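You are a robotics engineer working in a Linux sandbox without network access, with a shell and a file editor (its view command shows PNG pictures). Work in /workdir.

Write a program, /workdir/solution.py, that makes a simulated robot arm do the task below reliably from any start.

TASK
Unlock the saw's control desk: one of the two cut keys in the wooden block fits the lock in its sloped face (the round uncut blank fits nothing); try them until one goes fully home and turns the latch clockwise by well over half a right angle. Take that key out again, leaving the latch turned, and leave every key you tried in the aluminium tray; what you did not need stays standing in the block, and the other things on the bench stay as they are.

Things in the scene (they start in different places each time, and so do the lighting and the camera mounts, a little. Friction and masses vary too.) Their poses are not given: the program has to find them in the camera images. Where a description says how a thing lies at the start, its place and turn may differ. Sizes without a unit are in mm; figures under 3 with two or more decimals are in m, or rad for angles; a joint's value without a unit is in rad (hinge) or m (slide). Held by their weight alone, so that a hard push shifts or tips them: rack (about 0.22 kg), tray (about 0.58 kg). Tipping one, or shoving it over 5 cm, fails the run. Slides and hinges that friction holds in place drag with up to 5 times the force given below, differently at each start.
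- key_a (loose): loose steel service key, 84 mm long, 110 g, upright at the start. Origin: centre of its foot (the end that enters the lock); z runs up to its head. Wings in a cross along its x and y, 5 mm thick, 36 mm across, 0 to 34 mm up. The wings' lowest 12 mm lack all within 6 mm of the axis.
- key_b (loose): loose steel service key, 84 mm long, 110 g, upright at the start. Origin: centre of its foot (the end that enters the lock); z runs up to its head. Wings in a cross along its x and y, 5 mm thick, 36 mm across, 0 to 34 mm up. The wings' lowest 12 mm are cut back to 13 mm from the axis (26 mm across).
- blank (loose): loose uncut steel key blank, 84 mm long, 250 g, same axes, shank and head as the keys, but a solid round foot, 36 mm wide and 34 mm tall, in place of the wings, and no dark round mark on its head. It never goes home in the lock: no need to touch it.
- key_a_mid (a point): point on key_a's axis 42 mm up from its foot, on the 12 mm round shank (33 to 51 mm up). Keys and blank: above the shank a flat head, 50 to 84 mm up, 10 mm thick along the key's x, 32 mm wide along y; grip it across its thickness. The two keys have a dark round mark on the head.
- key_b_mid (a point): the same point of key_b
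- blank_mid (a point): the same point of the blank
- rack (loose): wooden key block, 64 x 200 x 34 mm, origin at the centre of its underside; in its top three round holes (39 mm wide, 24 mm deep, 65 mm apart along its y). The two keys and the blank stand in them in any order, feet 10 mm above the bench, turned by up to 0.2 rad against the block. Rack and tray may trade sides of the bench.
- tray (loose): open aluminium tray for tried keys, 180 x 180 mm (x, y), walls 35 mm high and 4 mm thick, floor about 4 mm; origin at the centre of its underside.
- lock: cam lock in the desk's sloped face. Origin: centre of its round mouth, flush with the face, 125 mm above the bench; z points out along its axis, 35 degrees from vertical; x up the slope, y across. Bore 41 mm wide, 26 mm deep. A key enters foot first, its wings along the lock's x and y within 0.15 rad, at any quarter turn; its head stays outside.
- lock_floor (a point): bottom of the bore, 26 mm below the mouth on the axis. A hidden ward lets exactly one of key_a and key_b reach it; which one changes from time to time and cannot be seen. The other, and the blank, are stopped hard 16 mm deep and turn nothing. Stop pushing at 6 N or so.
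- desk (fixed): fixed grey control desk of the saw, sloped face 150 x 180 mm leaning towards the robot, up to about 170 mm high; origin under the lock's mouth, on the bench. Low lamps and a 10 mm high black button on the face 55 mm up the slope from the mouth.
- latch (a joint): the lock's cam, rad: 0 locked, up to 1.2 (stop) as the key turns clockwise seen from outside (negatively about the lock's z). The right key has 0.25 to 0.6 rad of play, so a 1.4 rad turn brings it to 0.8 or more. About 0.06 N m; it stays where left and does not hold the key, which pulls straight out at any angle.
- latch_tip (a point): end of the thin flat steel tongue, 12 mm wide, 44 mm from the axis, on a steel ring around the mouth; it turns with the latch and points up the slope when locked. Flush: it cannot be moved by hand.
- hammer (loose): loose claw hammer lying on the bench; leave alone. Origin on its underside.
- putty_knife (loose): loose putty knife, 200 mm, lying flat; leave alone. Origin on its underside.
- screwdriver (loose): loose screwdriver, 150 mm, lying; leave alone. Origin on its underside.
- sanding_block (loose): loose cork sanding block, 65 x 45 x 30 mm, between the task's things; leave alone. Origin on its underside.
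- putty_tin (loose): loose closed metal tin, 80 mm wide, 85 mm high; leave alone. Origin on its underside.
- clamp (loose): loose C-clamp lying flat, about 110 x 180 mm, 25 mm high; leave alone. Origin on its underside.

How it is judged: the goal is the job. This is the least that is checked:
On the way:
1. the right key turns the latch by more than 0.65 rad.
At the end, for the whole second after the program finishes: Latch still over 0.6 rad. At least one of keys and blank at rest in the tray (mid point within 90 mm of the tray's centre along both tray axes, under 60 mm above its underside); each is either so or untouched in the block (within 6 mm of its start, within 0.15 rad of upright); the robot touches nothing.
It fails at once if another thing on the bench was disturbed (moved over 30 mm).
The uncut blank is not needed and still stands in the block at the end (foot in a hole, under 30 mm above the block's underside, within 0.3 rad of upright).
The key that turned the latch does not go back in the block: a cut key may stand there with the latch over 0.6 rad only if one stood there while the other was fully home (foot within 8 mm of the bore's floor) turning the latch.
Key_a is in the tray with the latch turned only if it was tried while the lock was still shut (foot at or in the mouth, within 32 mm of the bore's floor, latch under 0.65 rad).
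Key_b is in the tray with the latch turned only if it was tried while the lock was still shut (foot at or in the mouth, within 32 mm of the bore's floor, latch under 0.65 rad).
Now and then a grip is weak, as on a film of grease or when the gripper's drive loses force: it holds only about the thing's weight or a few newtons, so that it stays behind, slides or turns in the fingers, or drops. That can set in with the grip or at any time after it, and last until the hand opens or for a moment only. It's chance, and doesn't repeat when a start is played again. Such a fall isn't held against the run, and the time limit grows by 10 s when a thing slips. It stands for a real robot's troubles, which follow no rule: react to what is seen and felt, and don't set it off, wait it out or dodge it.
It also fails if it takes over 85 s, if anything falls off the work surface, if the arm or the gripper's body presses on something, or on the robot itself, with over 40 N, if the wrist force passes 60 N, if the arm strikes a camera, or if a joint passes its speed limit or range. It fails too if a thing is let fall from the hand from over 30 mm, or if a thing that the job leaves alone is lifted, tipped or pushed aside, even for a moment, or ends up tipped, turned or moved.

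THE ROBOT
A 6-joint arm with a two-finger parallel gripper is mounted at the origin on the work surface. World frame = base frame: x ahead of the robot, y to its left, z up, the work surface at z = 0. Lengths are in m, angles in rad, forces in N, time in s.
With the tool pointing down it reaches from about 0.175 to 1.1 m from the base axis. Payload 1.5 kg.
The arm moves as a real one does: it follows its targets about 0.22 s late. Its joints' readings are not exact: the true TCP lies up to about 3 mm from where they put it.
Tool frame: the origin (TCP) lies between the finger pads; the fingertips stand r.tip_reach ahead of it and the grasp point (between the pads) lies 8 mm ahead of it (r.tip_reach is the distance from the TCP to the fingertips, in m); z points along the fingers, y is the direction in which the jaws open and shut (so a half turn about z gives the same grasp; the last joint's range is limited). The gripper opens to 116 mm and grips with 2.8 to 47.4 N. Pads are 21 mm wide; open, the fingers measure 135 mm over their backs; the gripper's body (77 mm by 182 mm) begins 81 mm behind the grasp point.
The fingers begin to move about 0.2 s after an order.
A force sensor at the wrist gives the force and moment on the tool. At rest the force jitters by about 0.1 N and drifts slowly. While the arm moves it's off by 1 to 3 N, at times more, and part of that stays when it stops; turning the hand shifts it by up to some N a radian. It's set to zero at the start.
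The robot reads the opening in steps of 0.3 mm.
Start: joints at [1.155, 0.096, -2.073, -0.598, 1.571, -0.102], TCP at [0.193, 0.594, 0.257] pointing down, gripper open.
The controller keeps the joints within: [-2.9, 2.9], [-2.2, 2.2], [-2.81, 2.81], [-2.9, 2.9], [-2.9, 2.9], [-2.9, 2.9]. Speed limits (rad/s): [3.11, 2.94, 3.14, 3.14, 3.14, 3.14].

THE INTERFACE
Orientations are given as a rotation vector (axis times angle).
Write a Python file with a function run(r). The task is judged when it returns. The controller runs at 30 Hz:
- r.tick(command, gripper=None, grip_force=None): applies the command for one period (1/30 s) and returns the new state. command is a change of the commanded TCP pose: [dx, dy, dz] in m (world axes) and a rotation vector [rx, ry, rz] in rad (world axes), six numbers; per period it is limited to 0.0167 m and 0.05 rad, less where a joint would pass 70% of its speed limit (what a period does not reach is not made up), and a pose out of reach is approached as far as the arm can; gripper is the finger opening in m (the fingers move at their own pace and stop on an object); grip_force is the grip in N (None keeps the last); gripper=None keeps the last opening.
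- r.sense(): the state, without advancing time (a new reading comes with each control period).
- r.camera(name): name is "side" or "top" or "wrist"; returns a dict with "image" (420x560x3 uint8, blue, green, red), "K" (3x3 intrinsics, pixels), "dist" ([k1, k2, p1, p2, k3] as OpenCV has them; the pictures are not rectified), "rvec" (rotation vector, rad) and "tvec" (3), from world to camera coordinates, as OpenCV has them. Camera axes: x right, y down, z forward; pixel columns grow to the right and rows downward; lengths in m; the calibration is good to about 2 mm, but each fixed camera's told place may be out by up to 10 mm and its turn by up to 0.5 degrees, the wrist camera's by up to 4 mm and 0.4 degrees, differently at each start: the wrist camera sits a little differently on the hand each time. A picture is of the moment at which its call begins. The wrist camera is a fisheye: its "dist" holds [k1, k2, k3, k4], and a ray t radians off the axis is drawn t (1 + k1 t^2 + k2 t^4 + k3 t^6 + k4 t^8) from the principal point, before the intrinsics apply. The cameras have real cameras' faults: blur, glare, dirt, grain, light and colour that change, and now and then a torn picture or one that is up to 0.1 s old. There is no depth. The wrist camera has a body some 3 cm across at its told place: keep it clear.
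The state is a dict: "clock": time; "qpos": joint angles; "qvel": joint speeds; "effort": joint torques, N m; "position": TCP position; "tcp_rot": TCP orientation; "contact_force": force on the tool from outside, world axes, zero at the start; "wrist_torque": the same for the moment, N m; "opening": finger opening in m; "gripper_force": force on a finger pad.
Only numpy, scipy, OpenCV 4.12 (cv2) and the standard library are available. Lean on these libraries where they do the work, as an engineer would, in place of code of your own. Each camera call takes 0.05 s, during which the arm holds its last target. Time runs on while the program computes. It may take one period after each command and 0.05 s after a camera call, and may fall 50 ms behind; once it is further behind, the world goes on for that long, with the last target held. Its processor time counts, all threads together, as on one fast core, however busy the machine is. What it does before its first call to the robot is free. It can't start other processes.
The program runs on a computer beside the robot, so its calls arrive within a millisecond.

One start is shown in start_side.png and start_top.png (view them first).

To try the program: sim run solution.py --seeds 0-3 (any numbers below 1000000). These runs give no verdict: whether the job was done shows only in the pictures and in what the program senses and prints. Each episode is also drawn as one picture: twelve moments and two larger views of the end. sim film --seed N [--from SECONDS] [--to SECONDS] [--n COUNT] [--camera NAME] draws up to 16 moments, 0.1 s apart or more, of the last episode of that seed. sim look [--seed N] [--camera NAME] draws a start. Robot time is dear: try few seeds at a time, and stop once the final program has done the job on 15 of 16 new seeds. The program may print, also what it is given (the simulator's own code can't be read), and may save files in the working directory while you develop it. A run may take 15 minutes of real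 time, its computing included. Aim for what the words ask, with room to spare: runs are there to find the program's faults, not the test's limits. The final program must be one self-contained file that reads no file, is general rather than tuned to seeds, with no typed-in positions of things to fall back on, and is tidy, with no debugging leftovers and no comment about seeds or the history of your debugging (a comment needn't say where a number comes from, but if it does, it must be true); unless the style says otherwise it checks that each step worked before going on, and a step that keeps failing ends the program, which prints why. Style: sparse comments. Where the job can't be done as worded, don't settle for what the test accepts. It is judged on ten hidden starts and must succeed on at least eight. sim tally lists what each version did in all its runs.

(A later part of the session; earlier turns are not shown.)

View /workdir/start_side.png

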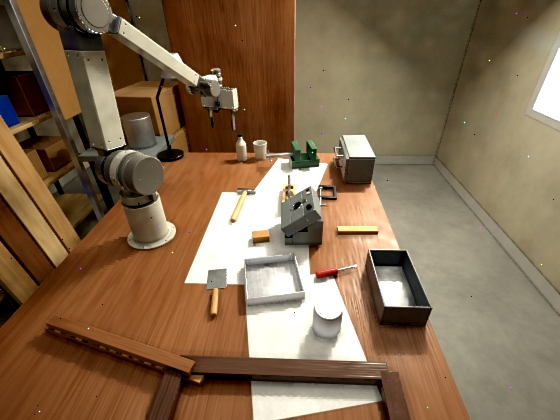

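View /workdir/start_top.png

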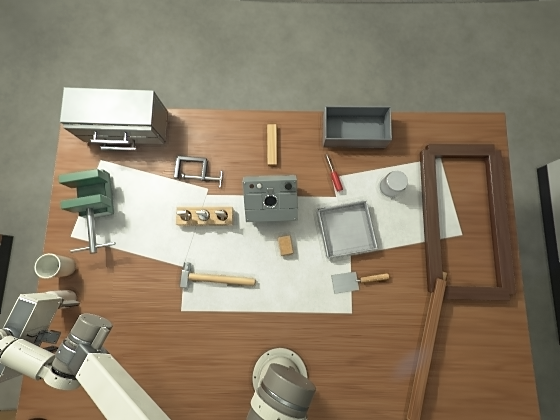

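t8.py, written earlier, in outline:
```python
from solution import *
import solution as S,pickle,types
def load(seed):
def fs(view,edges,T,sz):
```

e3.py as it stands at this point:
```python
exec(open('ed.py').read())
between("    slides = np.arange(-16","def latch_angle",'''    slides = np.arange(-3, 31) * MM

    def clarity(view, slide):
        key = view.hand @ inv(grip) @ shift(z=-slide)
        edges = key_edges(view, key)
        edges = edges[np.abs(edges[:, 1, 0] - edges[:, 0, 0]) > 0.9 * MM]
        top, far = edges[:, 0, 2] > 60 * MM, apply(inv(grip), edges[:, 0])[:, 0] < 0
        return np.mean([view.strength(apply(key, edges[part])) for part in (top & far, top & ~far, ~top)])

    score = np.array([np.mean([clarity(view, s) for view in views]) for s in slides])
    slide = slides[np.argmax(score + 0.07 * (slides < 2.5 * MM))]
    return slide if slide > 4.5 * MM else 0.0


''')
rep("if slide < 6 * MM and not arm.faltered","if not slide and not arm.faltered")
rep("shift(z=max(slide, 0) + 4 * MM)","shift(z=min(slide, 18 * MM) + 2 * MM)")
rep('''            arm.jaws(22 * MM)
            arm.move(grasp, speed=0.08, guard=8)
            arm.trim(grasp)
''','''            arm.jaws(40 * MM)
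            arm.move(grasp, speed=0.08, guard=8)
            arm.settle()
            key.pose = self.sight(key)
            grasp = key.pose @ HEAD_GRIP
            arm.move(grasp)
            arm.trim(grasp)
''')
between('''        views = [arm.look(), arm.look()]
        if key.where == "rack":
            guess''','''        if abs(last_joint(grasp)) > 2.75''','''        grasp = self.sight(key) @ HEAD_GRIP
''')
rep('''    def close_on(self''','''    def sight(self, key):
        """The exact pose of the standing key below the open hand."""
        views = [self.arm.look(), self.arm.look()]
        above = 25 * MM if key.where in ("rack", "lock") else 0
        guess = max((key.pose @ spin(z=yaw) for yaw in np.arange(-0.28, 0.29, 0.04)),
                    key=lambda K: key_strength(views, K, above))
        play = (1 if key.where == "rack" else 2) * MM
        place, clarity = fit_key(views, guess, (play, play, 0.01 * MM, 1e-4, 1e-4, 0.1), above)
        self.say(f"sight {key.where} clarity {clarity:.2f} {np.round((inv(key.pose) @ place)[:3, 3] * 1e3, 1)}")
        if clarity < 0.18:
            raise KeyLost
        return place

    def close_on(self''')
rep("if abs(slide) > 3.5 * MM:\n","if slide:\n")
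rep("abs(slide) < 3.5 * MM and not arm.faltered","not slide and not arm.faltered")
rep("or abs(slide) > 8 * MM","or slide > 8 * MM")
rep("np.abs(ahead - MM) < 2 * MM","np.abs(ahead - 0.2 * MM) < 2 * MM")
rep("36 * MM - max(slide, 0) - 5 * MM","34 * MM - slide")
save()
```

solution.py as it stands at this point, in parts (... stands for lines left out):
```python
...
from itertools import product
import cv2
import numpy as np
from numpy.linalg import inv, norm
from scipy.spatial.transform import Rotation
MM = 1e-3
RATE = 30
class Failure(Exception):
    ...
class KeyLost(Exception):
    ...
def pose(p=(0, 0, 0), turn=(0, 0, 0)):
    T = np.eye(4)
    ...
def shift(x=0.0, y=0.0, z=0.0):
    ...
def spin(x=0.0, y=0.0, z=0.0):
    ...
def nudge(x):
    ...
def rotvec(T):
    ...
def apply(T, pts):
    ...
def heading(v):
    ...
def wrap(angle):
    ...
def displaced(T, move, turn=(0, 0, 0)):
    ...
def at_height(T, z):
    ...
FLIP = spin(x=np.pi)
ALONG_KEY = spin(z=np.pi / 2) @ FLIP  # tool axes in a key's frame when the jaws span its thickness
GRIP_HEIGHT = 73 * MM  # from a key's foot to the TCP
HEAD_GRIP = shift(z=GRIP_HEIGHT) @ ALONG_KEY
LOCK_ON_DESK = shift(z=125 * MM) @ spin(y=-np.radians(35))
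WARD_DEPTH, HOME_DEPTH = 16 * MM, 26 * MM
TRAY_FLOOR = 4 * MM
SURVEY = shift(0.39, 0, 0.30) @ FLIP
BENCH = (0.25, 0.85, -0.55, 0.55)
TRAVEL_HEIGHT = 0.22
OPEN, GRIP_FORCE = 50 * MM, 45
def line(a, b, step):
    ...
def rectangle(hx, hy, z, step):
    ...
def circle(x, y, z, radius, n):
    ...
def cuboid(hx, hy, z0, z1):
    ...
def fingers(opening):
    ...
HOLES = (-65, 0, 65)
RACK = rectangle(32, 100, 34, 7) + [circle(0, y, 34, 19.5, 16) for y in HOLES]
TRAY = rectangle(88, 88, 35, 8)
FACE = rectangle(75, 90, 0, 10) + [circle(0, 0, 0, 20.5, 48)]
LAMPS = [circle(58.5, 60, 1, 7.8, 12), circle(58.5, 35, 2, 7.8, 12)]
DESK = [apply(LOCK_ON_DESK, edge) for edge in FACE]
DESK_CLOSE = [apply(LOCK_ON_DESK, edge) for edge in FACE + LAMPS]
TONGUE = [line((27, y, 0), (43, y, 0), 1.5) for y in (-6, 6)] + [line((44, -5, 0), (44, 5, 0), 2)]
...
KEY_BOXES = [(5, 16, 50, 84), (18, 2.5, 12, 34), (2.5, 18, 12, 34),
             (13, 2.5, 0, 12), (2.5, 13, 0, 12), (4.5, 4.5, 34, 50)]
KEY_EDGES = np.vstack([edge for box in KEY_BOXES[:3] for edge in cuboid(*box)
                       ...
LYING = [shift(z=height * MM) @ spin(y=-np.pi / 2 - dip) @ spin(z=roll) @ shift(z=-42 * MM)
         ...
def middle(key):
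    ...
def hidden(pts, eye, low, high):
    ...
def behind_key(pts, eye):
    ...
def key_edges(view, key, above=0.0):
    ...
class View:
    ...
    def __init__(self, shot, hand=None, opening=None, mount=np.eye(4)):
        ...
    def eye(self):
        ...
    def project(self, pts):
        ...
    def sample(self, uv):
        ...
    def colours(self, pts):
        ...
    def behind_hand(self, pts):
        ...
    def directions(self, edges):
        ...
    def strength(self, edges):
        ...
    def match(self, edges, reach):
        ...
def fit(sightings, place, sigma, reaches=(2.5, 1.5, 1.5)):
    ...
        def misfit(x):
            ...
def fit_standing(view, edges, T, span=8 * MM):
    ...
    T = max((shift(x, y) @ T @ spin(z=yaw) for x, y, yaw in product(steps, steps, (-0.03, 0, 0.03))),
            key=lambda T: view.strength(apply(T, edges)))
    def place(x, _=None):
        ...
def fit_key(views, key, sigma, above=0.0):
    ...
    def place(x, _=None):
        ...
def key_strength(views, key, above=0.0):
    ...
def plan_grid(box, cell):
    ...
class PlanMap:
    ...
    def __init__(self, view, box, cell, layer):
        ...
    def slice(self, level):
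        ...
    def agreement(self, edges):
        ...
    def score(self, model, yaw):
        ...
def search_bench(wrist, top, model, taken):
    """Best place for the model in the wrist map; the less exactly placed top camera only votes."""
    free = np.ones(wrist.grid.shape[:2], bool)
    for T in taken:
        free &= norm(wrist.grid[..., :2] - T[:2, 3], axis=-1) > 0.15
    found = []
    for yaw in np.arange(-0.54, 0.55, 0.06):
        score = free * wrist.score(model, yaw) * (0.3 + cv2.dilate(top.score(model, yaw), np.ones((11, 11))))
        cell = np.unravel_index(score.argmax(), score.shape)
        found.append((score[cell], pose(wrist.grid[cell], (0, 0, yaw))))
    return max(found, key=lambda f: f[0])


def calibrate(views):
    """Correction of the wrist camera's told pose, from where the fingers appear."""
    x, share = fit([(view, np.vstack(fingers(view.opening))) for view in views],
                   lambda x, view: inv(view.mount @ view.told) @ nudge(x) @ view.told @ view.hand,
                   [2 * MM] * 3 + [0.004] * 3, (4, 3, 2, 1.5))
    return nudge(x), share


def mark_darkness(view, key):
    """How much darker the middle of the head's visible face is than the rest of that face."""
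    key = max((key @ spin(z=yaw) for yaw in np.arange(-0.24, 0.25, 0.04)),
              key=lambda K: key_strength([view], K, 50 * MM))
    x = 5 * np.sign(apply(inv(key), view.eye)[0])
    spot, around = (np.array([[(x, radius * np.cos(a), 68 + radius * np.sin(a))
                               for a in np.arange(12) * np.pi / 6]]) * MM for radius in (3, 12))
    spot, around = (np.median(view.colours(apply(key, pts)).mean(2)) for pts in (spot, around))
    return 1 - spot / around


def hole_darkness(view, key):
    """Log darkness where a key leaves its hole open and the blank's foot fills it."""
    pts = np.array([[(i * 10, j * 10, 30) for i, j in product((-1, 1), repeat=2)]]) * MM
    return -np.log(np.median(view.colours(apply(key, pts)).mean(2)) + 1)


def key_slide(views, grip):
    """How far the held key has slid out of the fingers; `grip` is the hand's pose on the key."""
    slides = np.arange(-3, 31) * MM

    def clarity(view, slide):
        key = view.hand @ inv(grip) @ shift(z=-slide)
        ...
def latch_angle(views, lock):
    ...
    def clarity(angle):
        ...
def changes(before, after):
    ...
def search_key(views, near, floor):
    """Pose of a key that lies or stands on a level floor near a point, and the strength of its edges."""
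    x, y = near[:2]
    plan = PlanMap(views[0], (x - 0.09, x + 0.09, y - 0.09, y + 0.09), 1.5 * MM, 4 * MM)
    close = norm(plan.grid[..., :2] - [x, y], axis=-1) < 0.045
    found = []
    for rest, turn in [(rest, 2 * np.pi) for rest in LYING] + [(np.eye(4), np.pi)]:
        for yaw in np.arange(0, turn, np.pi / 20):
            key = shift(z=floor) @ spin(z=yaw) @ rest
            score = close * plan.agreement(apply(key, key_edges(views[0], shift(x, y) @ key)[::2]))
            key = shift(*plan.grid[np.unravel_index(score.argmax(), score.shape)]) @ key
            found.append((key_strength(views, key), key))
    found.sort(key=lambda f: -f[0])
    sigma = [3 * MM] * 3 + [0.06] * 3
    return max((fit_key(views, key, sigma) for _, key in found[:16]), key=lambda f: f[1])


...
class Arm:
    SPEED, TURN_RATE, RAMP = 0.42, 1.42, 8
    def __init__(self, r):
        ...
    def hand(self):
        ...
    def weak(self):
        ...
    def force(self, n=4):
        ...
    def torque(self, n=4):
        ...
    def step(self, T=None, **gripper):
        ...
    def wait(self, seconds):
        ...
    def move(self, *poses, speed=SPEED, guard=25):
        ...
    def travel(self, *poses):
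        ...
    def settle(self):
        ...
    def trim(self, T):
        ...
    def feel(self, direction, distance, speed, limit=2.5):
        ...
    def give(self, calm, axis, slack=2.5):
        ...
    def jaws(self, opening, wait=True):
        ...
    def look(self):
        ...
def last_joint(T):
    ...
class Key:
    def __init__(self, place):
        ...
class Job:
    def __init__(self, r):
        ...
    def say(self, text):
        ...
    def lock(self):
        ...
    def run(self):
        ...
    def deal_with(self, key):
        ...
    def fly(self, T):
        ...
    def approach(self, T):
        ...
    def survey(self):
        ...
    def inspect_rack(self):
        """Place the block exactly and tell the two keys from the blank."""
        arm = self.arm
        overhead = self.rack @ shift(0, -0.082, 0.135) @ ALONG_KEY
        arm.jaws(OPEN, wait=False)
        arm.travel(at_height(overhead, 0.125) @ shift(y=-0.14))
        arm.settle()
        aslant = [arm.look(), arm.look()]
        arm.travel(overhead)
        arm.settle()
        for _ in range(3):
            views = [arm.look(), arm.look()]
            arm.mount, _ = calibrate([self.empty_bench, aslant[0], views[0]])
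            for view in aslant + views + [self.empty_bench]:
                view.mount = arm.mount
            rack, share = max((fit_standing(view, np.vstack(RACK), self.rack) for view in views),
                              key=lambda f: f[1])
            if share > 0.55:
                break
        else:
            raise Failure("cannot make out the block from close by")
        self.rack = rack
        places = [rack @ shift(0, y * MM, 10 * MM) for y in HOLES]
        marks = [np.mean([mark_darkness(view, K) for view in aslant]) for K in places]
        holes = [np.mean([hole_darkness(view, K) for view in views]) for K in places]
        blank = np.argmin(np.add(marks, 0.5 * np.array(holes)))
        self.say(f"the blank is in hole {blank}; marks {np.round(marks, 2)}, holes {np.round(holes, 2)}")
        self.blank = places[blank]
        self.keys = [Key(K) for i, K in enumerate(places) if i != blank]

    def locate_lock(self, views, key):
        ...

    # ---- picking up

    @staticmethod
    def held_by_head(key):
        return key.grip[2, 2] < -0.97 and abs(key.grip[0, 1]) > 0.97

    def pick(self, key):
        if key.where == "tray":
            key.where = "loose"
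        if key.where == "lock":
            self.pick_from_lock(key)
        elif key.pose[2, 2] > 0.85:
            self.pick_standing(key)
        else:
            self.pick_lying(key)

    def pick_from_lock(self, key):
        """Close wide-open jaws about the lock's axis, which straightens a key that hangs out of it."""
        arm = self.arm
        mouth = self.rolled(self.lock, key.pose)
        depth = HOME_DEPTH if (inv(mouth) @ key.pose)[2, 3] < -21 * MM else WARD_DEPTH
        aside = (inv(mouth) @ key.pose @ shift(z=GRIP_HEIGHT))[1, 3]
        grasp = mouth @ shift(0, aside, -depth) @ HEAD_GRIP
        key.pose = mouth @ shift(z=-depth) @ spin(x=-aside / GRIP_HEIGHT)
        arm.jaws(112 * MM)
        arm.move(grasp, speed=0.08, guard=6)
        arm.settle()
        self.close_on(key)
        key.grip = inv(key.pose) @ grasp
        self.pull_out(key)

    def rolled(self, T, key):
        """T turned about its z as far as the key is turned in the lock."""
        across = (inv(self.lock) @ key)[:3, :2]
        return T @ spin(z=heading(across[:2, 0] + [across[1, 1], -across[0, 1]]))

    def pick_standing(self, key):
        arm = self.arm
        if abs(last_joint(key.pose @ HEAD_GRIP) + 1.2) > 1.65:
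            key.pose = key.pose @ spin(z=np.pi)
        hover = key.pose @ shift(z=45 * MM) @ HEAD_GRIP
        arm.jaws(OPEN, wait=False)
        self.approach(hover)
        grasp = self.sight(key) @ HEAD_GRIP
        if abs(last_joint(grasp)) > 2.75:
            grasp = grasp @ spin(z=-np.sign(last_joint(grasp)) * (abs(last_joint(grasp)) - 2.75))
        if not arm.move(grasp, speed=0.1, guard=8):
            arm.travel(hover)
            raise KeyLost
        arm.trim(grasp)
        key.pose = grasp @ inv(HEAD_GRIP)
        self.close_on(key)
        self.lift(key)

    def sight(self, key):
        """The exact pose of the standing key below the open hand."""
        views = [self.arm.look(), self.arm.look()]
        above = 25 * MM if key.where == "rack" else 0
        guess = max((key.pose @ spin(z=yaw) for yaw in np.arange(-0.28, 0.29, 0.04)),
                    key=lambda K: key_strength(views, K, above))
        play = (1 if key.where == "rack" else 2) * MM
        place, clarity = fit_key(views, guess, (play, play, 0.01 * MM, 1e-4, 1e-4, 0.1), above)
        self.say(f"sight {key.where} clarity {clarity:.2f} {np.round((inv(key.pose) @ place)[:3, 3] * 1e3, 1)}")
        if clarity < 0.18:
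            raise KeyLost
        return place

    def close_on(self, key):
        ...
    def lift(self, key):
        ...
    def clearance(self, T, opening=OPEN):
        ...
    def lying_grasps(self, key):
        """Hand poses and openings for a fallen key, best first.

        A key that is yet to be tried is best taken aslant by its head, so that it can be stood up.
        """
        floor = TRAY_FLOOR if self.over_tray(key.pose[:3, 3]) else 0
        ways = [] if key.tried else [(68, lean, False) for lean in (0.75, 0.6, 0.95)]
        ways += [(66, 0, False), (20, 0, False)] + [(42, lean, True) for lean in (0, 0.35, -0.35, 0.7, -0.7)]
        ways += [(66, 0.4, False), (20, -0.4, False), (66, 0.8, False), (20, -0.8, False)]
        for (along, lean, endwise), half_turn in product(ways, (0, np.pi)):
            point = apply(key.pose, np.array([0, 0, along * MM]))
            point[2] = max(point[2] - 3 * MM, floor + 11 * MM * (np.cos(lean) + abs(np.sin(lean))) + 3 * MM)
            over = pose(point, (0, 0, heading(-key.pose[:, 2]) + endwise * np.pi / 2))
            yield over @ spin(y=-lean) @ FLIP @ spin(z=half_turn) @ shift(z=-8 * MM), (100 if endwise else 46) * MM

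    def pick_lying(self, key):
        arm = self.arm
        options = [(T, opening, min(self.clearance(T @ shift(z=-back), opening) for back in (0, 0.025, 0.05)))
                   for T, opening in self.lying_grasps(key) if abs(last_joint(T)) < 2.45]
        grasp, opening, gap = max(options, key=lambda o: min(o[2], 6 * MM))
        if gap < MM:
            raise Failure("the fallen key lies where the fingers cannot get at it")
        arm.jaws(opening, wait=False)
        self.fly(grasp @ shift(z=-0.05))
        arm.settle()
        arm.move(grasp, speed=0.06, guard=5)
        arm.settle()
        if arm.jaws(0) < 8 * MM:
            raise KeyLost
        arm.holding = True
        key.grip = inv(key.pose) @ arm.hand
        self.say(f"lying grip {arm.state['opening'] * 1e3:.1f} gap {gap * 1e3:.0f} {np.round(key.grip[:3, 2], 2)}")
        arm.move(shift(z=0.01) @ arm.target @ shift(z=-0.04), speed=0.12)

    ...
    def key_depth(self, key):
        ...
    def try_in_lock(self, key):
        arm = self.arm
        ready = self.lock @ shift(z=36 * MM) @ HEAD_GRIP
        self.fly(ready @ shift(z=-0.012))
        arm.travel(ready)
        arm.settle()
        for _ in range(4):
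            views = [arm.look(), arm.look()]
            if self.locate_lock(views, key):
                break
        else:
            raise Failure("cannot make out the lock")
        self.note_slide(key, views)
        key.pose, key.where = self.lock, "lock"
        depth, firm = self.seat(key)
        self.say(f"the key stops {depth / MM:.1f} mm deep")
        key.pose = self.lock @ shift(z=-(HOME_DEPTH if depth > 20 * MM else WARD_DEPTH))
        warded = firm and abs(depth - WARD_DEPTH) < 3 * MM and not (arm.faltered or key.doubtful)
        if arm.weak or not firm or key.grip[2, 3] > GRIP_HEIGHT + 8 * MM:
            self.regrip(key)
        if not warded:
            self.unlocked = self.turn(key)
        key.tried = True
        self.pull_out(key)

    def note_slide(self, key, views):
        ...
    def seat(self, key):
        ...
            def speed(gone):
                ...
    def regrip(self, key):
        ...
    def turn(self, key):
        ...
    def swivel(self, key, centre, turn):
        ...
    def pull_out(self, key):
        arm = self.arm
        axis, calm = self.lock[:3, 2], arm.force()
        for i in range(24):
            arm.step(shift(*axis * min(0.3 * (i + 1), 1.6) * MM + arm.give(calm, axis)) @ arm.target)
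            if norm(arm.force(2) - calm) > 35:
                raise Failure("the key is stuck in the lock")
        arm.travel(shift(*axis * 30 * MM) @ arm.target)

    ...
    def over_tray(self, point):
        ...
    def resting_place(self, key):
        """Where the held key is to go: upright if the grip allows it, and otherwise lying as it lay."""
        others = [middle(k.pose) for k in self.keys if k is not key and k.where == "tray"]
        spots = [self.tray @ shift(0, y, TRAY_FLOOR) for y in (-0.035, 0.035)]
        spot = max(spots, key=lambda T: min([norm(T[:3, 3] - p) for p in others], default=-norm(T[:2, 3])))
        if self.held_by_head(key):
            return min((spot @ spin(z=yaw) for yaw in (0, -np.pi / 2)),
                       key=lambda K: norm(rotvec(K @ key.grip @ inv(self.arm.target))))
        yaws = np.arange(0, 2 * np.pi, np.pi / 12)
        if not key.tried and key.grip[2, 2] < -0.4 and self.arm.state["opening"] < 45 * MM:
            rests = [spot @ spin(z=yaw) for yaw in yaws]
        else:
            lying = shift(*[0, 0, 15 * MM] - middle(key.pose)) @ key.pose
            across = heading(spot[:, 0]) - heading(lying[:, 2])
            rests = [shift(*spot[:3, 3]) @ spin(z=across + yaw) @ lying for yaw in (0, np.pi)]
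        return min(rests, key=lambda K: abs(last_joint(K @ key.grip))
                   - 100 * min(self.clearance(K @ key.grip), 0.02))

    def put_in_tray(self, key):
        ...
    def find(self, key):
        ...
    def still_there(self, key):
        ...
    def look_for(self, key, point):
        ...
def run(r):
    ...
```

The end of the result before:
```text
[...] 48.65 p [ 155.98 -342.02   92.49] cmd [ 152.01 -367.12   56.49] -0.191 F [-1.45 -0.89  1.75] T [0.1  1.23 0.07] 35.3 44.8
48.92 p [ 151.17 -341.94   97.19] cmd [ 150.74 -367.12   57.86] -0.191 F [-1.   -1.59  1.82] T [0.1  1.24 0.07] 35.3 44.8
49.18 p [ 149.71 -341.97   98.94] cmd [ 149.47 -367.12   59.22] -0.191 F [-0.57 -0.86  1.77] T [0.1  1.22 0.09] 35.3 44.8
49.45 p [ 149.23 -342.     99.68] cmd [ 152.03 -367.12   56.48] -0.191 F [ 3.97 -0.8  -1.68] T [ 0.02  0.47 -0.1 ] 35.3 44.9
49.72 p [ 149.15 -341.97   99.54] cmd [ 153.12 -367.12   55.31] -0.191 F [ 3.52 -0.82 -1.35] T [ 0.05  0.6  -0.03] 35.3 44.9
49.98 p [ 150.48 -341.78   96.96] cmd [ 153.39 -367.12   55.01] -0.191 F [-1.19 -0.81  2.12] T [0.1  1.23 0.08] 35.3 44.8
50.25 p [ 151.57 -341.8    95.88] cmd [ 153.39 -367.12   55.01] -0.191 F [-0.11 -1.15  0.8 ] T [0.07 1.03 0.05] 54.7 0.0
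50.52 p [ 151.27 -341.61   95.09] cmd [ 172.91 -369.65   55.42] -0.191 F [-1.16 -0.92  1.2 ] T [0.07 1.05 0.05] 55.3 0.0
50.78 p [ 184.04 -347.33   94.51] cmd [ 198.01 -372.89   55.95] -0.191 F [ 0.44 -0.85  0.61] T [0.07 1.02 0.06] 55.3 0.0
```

```bash
cd /workdir; cat > e7.py <<'E'
exec(open('ed.py').read())
between("    def pick(self","    def rolled",'''    def pick(self, key):
        if key.where == "tray":
            key.where = "loose"
        up = self.lock[:3, 2] if key.where == "lock" else (0, 0, 1)
        if key.pose[:3, 2] @ up > 0.95:
            self.pick_standing(key)
        else:
            self.pick_lying(key)

''')
rep('''        if abs(last_joint(key.pose @ HEAD_GRIP) + 1.2) > 1.65:''','''        if key.where != "lock" and abs(last_joint(key.pose @ HEAD_GRIP) + 1.2) > 1.65:''')
rep('''        self.close_on(key)
        self.lift(key)
''','''        self.close_on(key)
        if key.where == "lock":
            self.pull_out(key)
        else:
            self.lift(key)
''')
rep('''if key.where == "rack" else 0''','''if key.where in ("rack", "lock") else 0''')
rep("axis, calm = self.lock[:3, 2], arm.force()","axis, calm = key.pose[:3, 2], arm.force()")
rep('''        ways = [] if key.tried else [(68, lean, False) for lean in (0.75, 0.6, 0.95)]''','''        dip = -np.arcsin(key.pose[2, 2])
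        ways = [] if key.tried else [(68, lean + dip, False) for lean in (0.7, 0.55, 0.9, 0.4)]''')
rep("key.grip[2, 2] < -0.4 and","key.grip[2, 2] < -0.35 and")
rep('''        arm.move(shift(z=0.01) @ arm.target @ shift(z=-0.04), speed=0.12)
''','''        if key.where == "lock":
            self.pull_out(key)
        else:
            arm.move(shift(z=0.01) @ arm.target @ shift(z=-0.04), speed=0.12)
''')
rep('''        if arm.weak or not firm or key.grip[2, 3] > GRIP_HEIGHT + 8 * MM:''','''        if arm.weak or not firm or (depth > 14 * MM and key.grip[2, 3] > GRIP_HEIGHT + 8 * MM):''')
between("def mark_darkness","def hole_darkness",'''def mark_darkness(view, key):
    """How much darker the round mark on the head's visible face is than the rest of that face."""
    eye = apply(inv(key), view.eye) - [0, 0, 68 * MM]
    if abs(eye[0]) < 0.25 * norm(eye):
        return 0.0
    spot, around = (np.array([[(5 * np.sign(eye[0]), radius * np.cos(a), 69 + radius * np.sin(a))
                               for a in np.arange(12) * np.pi / 6]]) * MM for radius in (3, 12))
    spot, around = (np.median(view.colours(apply(key, pts)).mean(2)) for pts in (spot, around))
    return 1 - spot / (around + 1)


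def best_turn(views, key, above):
    """The key's pose turned about its axis so as to suit the pictures best."""
    return max((key @ spin(z=yaw) for yaw in np.arange(-0.28, 0.29, 0.04)),
               key=lambda K: key_strength(views, K, above))


''')
rep("[np.mean([mark_darkness(view, K) for view in aslant]) for K in places]","[np.mean([mark_darkness(view, best_turn([view], K, 50 * MM)) for view in aslant]) for K in places]")
rep('''        guess = max((key.pose @ spin(z=yaw) for yaw in np.arange(-0.28, 0.29, 0.04)),
                    key=lambda K: key_strength(views, K, above))
''','''        guess = best_turn(views, key.pose, above)
''')
between("    found = []\n    for rest, turn","\n\n# ------",'''
    def merit(key):
        mark = max(mark_darkness(view, key) for view in views)
        return key_strength(views, key) + 0.4 * np.clip(mark, 0, 0.3)

    found = []
    for rest, turn in [(rest, 2 * np.pi) for rest in LYING] + [(np.eye(4), np.pi)]:
        for yaw in np.arange(0, turn, np.pi / 20):
            key = shift(z=floor) @ spin(z=yaw) @ rest
            score = close * plan.agreement(apply(key, key_edges(views[0], shift(x, y) @ key)[::2]))
            found.append(shift(*plan.grid[np.unravel_index(score.argmax(), score.shape)]) @ key)
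    found = sorted(found, key=merit)[-20:]
    return max((fit_key(views, key, [3 * MM] * 3 + [0.06] * 3) for key in found), key=lambda f: merit(f[0]))
''')
save()
E
python3 e7.py; cat > t13.py <<'E'
from t8 import *
import time
ims=[]
for seed,i,pt,fl in ((3,16,(.448,-.064),0),(3,20,(.55,.3),.004),(3,24,(.53,.3),.004),(18,16,(.469,.131),0)):
    log,V,T,_=load(seed);i+= (seed==3)*1;print(T[i:i+2])
    t=time.time();K,c=search_key(V[i:i+2],np.array(pt),fl);print(K[:3,3]*1e3,K[:3,2]*100,c,[mark_darkness(v,K) for v in V[i:i+2]],time.time()-t)
    for v in V[i:i+2]:
        u=v.project(middle(K)).astype(int)-35;im=cv2.resize(v.image[u[1]:u[1]+70,u[0]:u[0]+70].astype(np.uint8),None,fx=6,fy=6,interpolation=cv2.INTER_CUBIC)
        mk=circle(0,69,5,7,16)[:,0][:,[2,0,1]]
        for p in v.project(apply(K,np.vstack([key_edges(v,K)[:,0],mk*[np.sign(apply(inv(K),v.eye)[0]),1,1]]))): cv2.circle(im,tuple(((p-u+.5)*6).astype(int)),1,(0,0,255),-1)
        ims.append(im)
cv2.imwrite('m1.png',np.vstack([np.hstack(ims[:4]),np.hstack(ims[4:])]))
E
sed -i 's/i+= (seed==3)\*1;//' t13.py; python3 t13.py
```

View /workdir/m1.png

```text
[37.075, 38.0583]
[421.4 -65.5  25.6] [ 95.3  13.7 -26.9] 0.33414507 [np.float32(0.48885906), np.float32(0.5140313)] 0.7953994274139404
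[53.1833, 54.1333]
[589.3 318.2  28.4] [-89.7 -37.3 -23.7] 0.40395534 [np.float32(0.38606274), np.float32(0.39066243)] 0.8173863887786865
[67.3333, 68.25]
[564.8 289.5  30.2] [-94.8  20.  -25. ] 0.4126882 [np.float32(0.4767725), np.float32(0.420707)] 0.8014392852783203
[22.925, 23.9083]
[435.5 147.8  26.5] [ 86.5 -43.7 -24.9] 0.2659426 [np.float32(0.343971), np.float32(0.18425333)] 0.787055253982544
```

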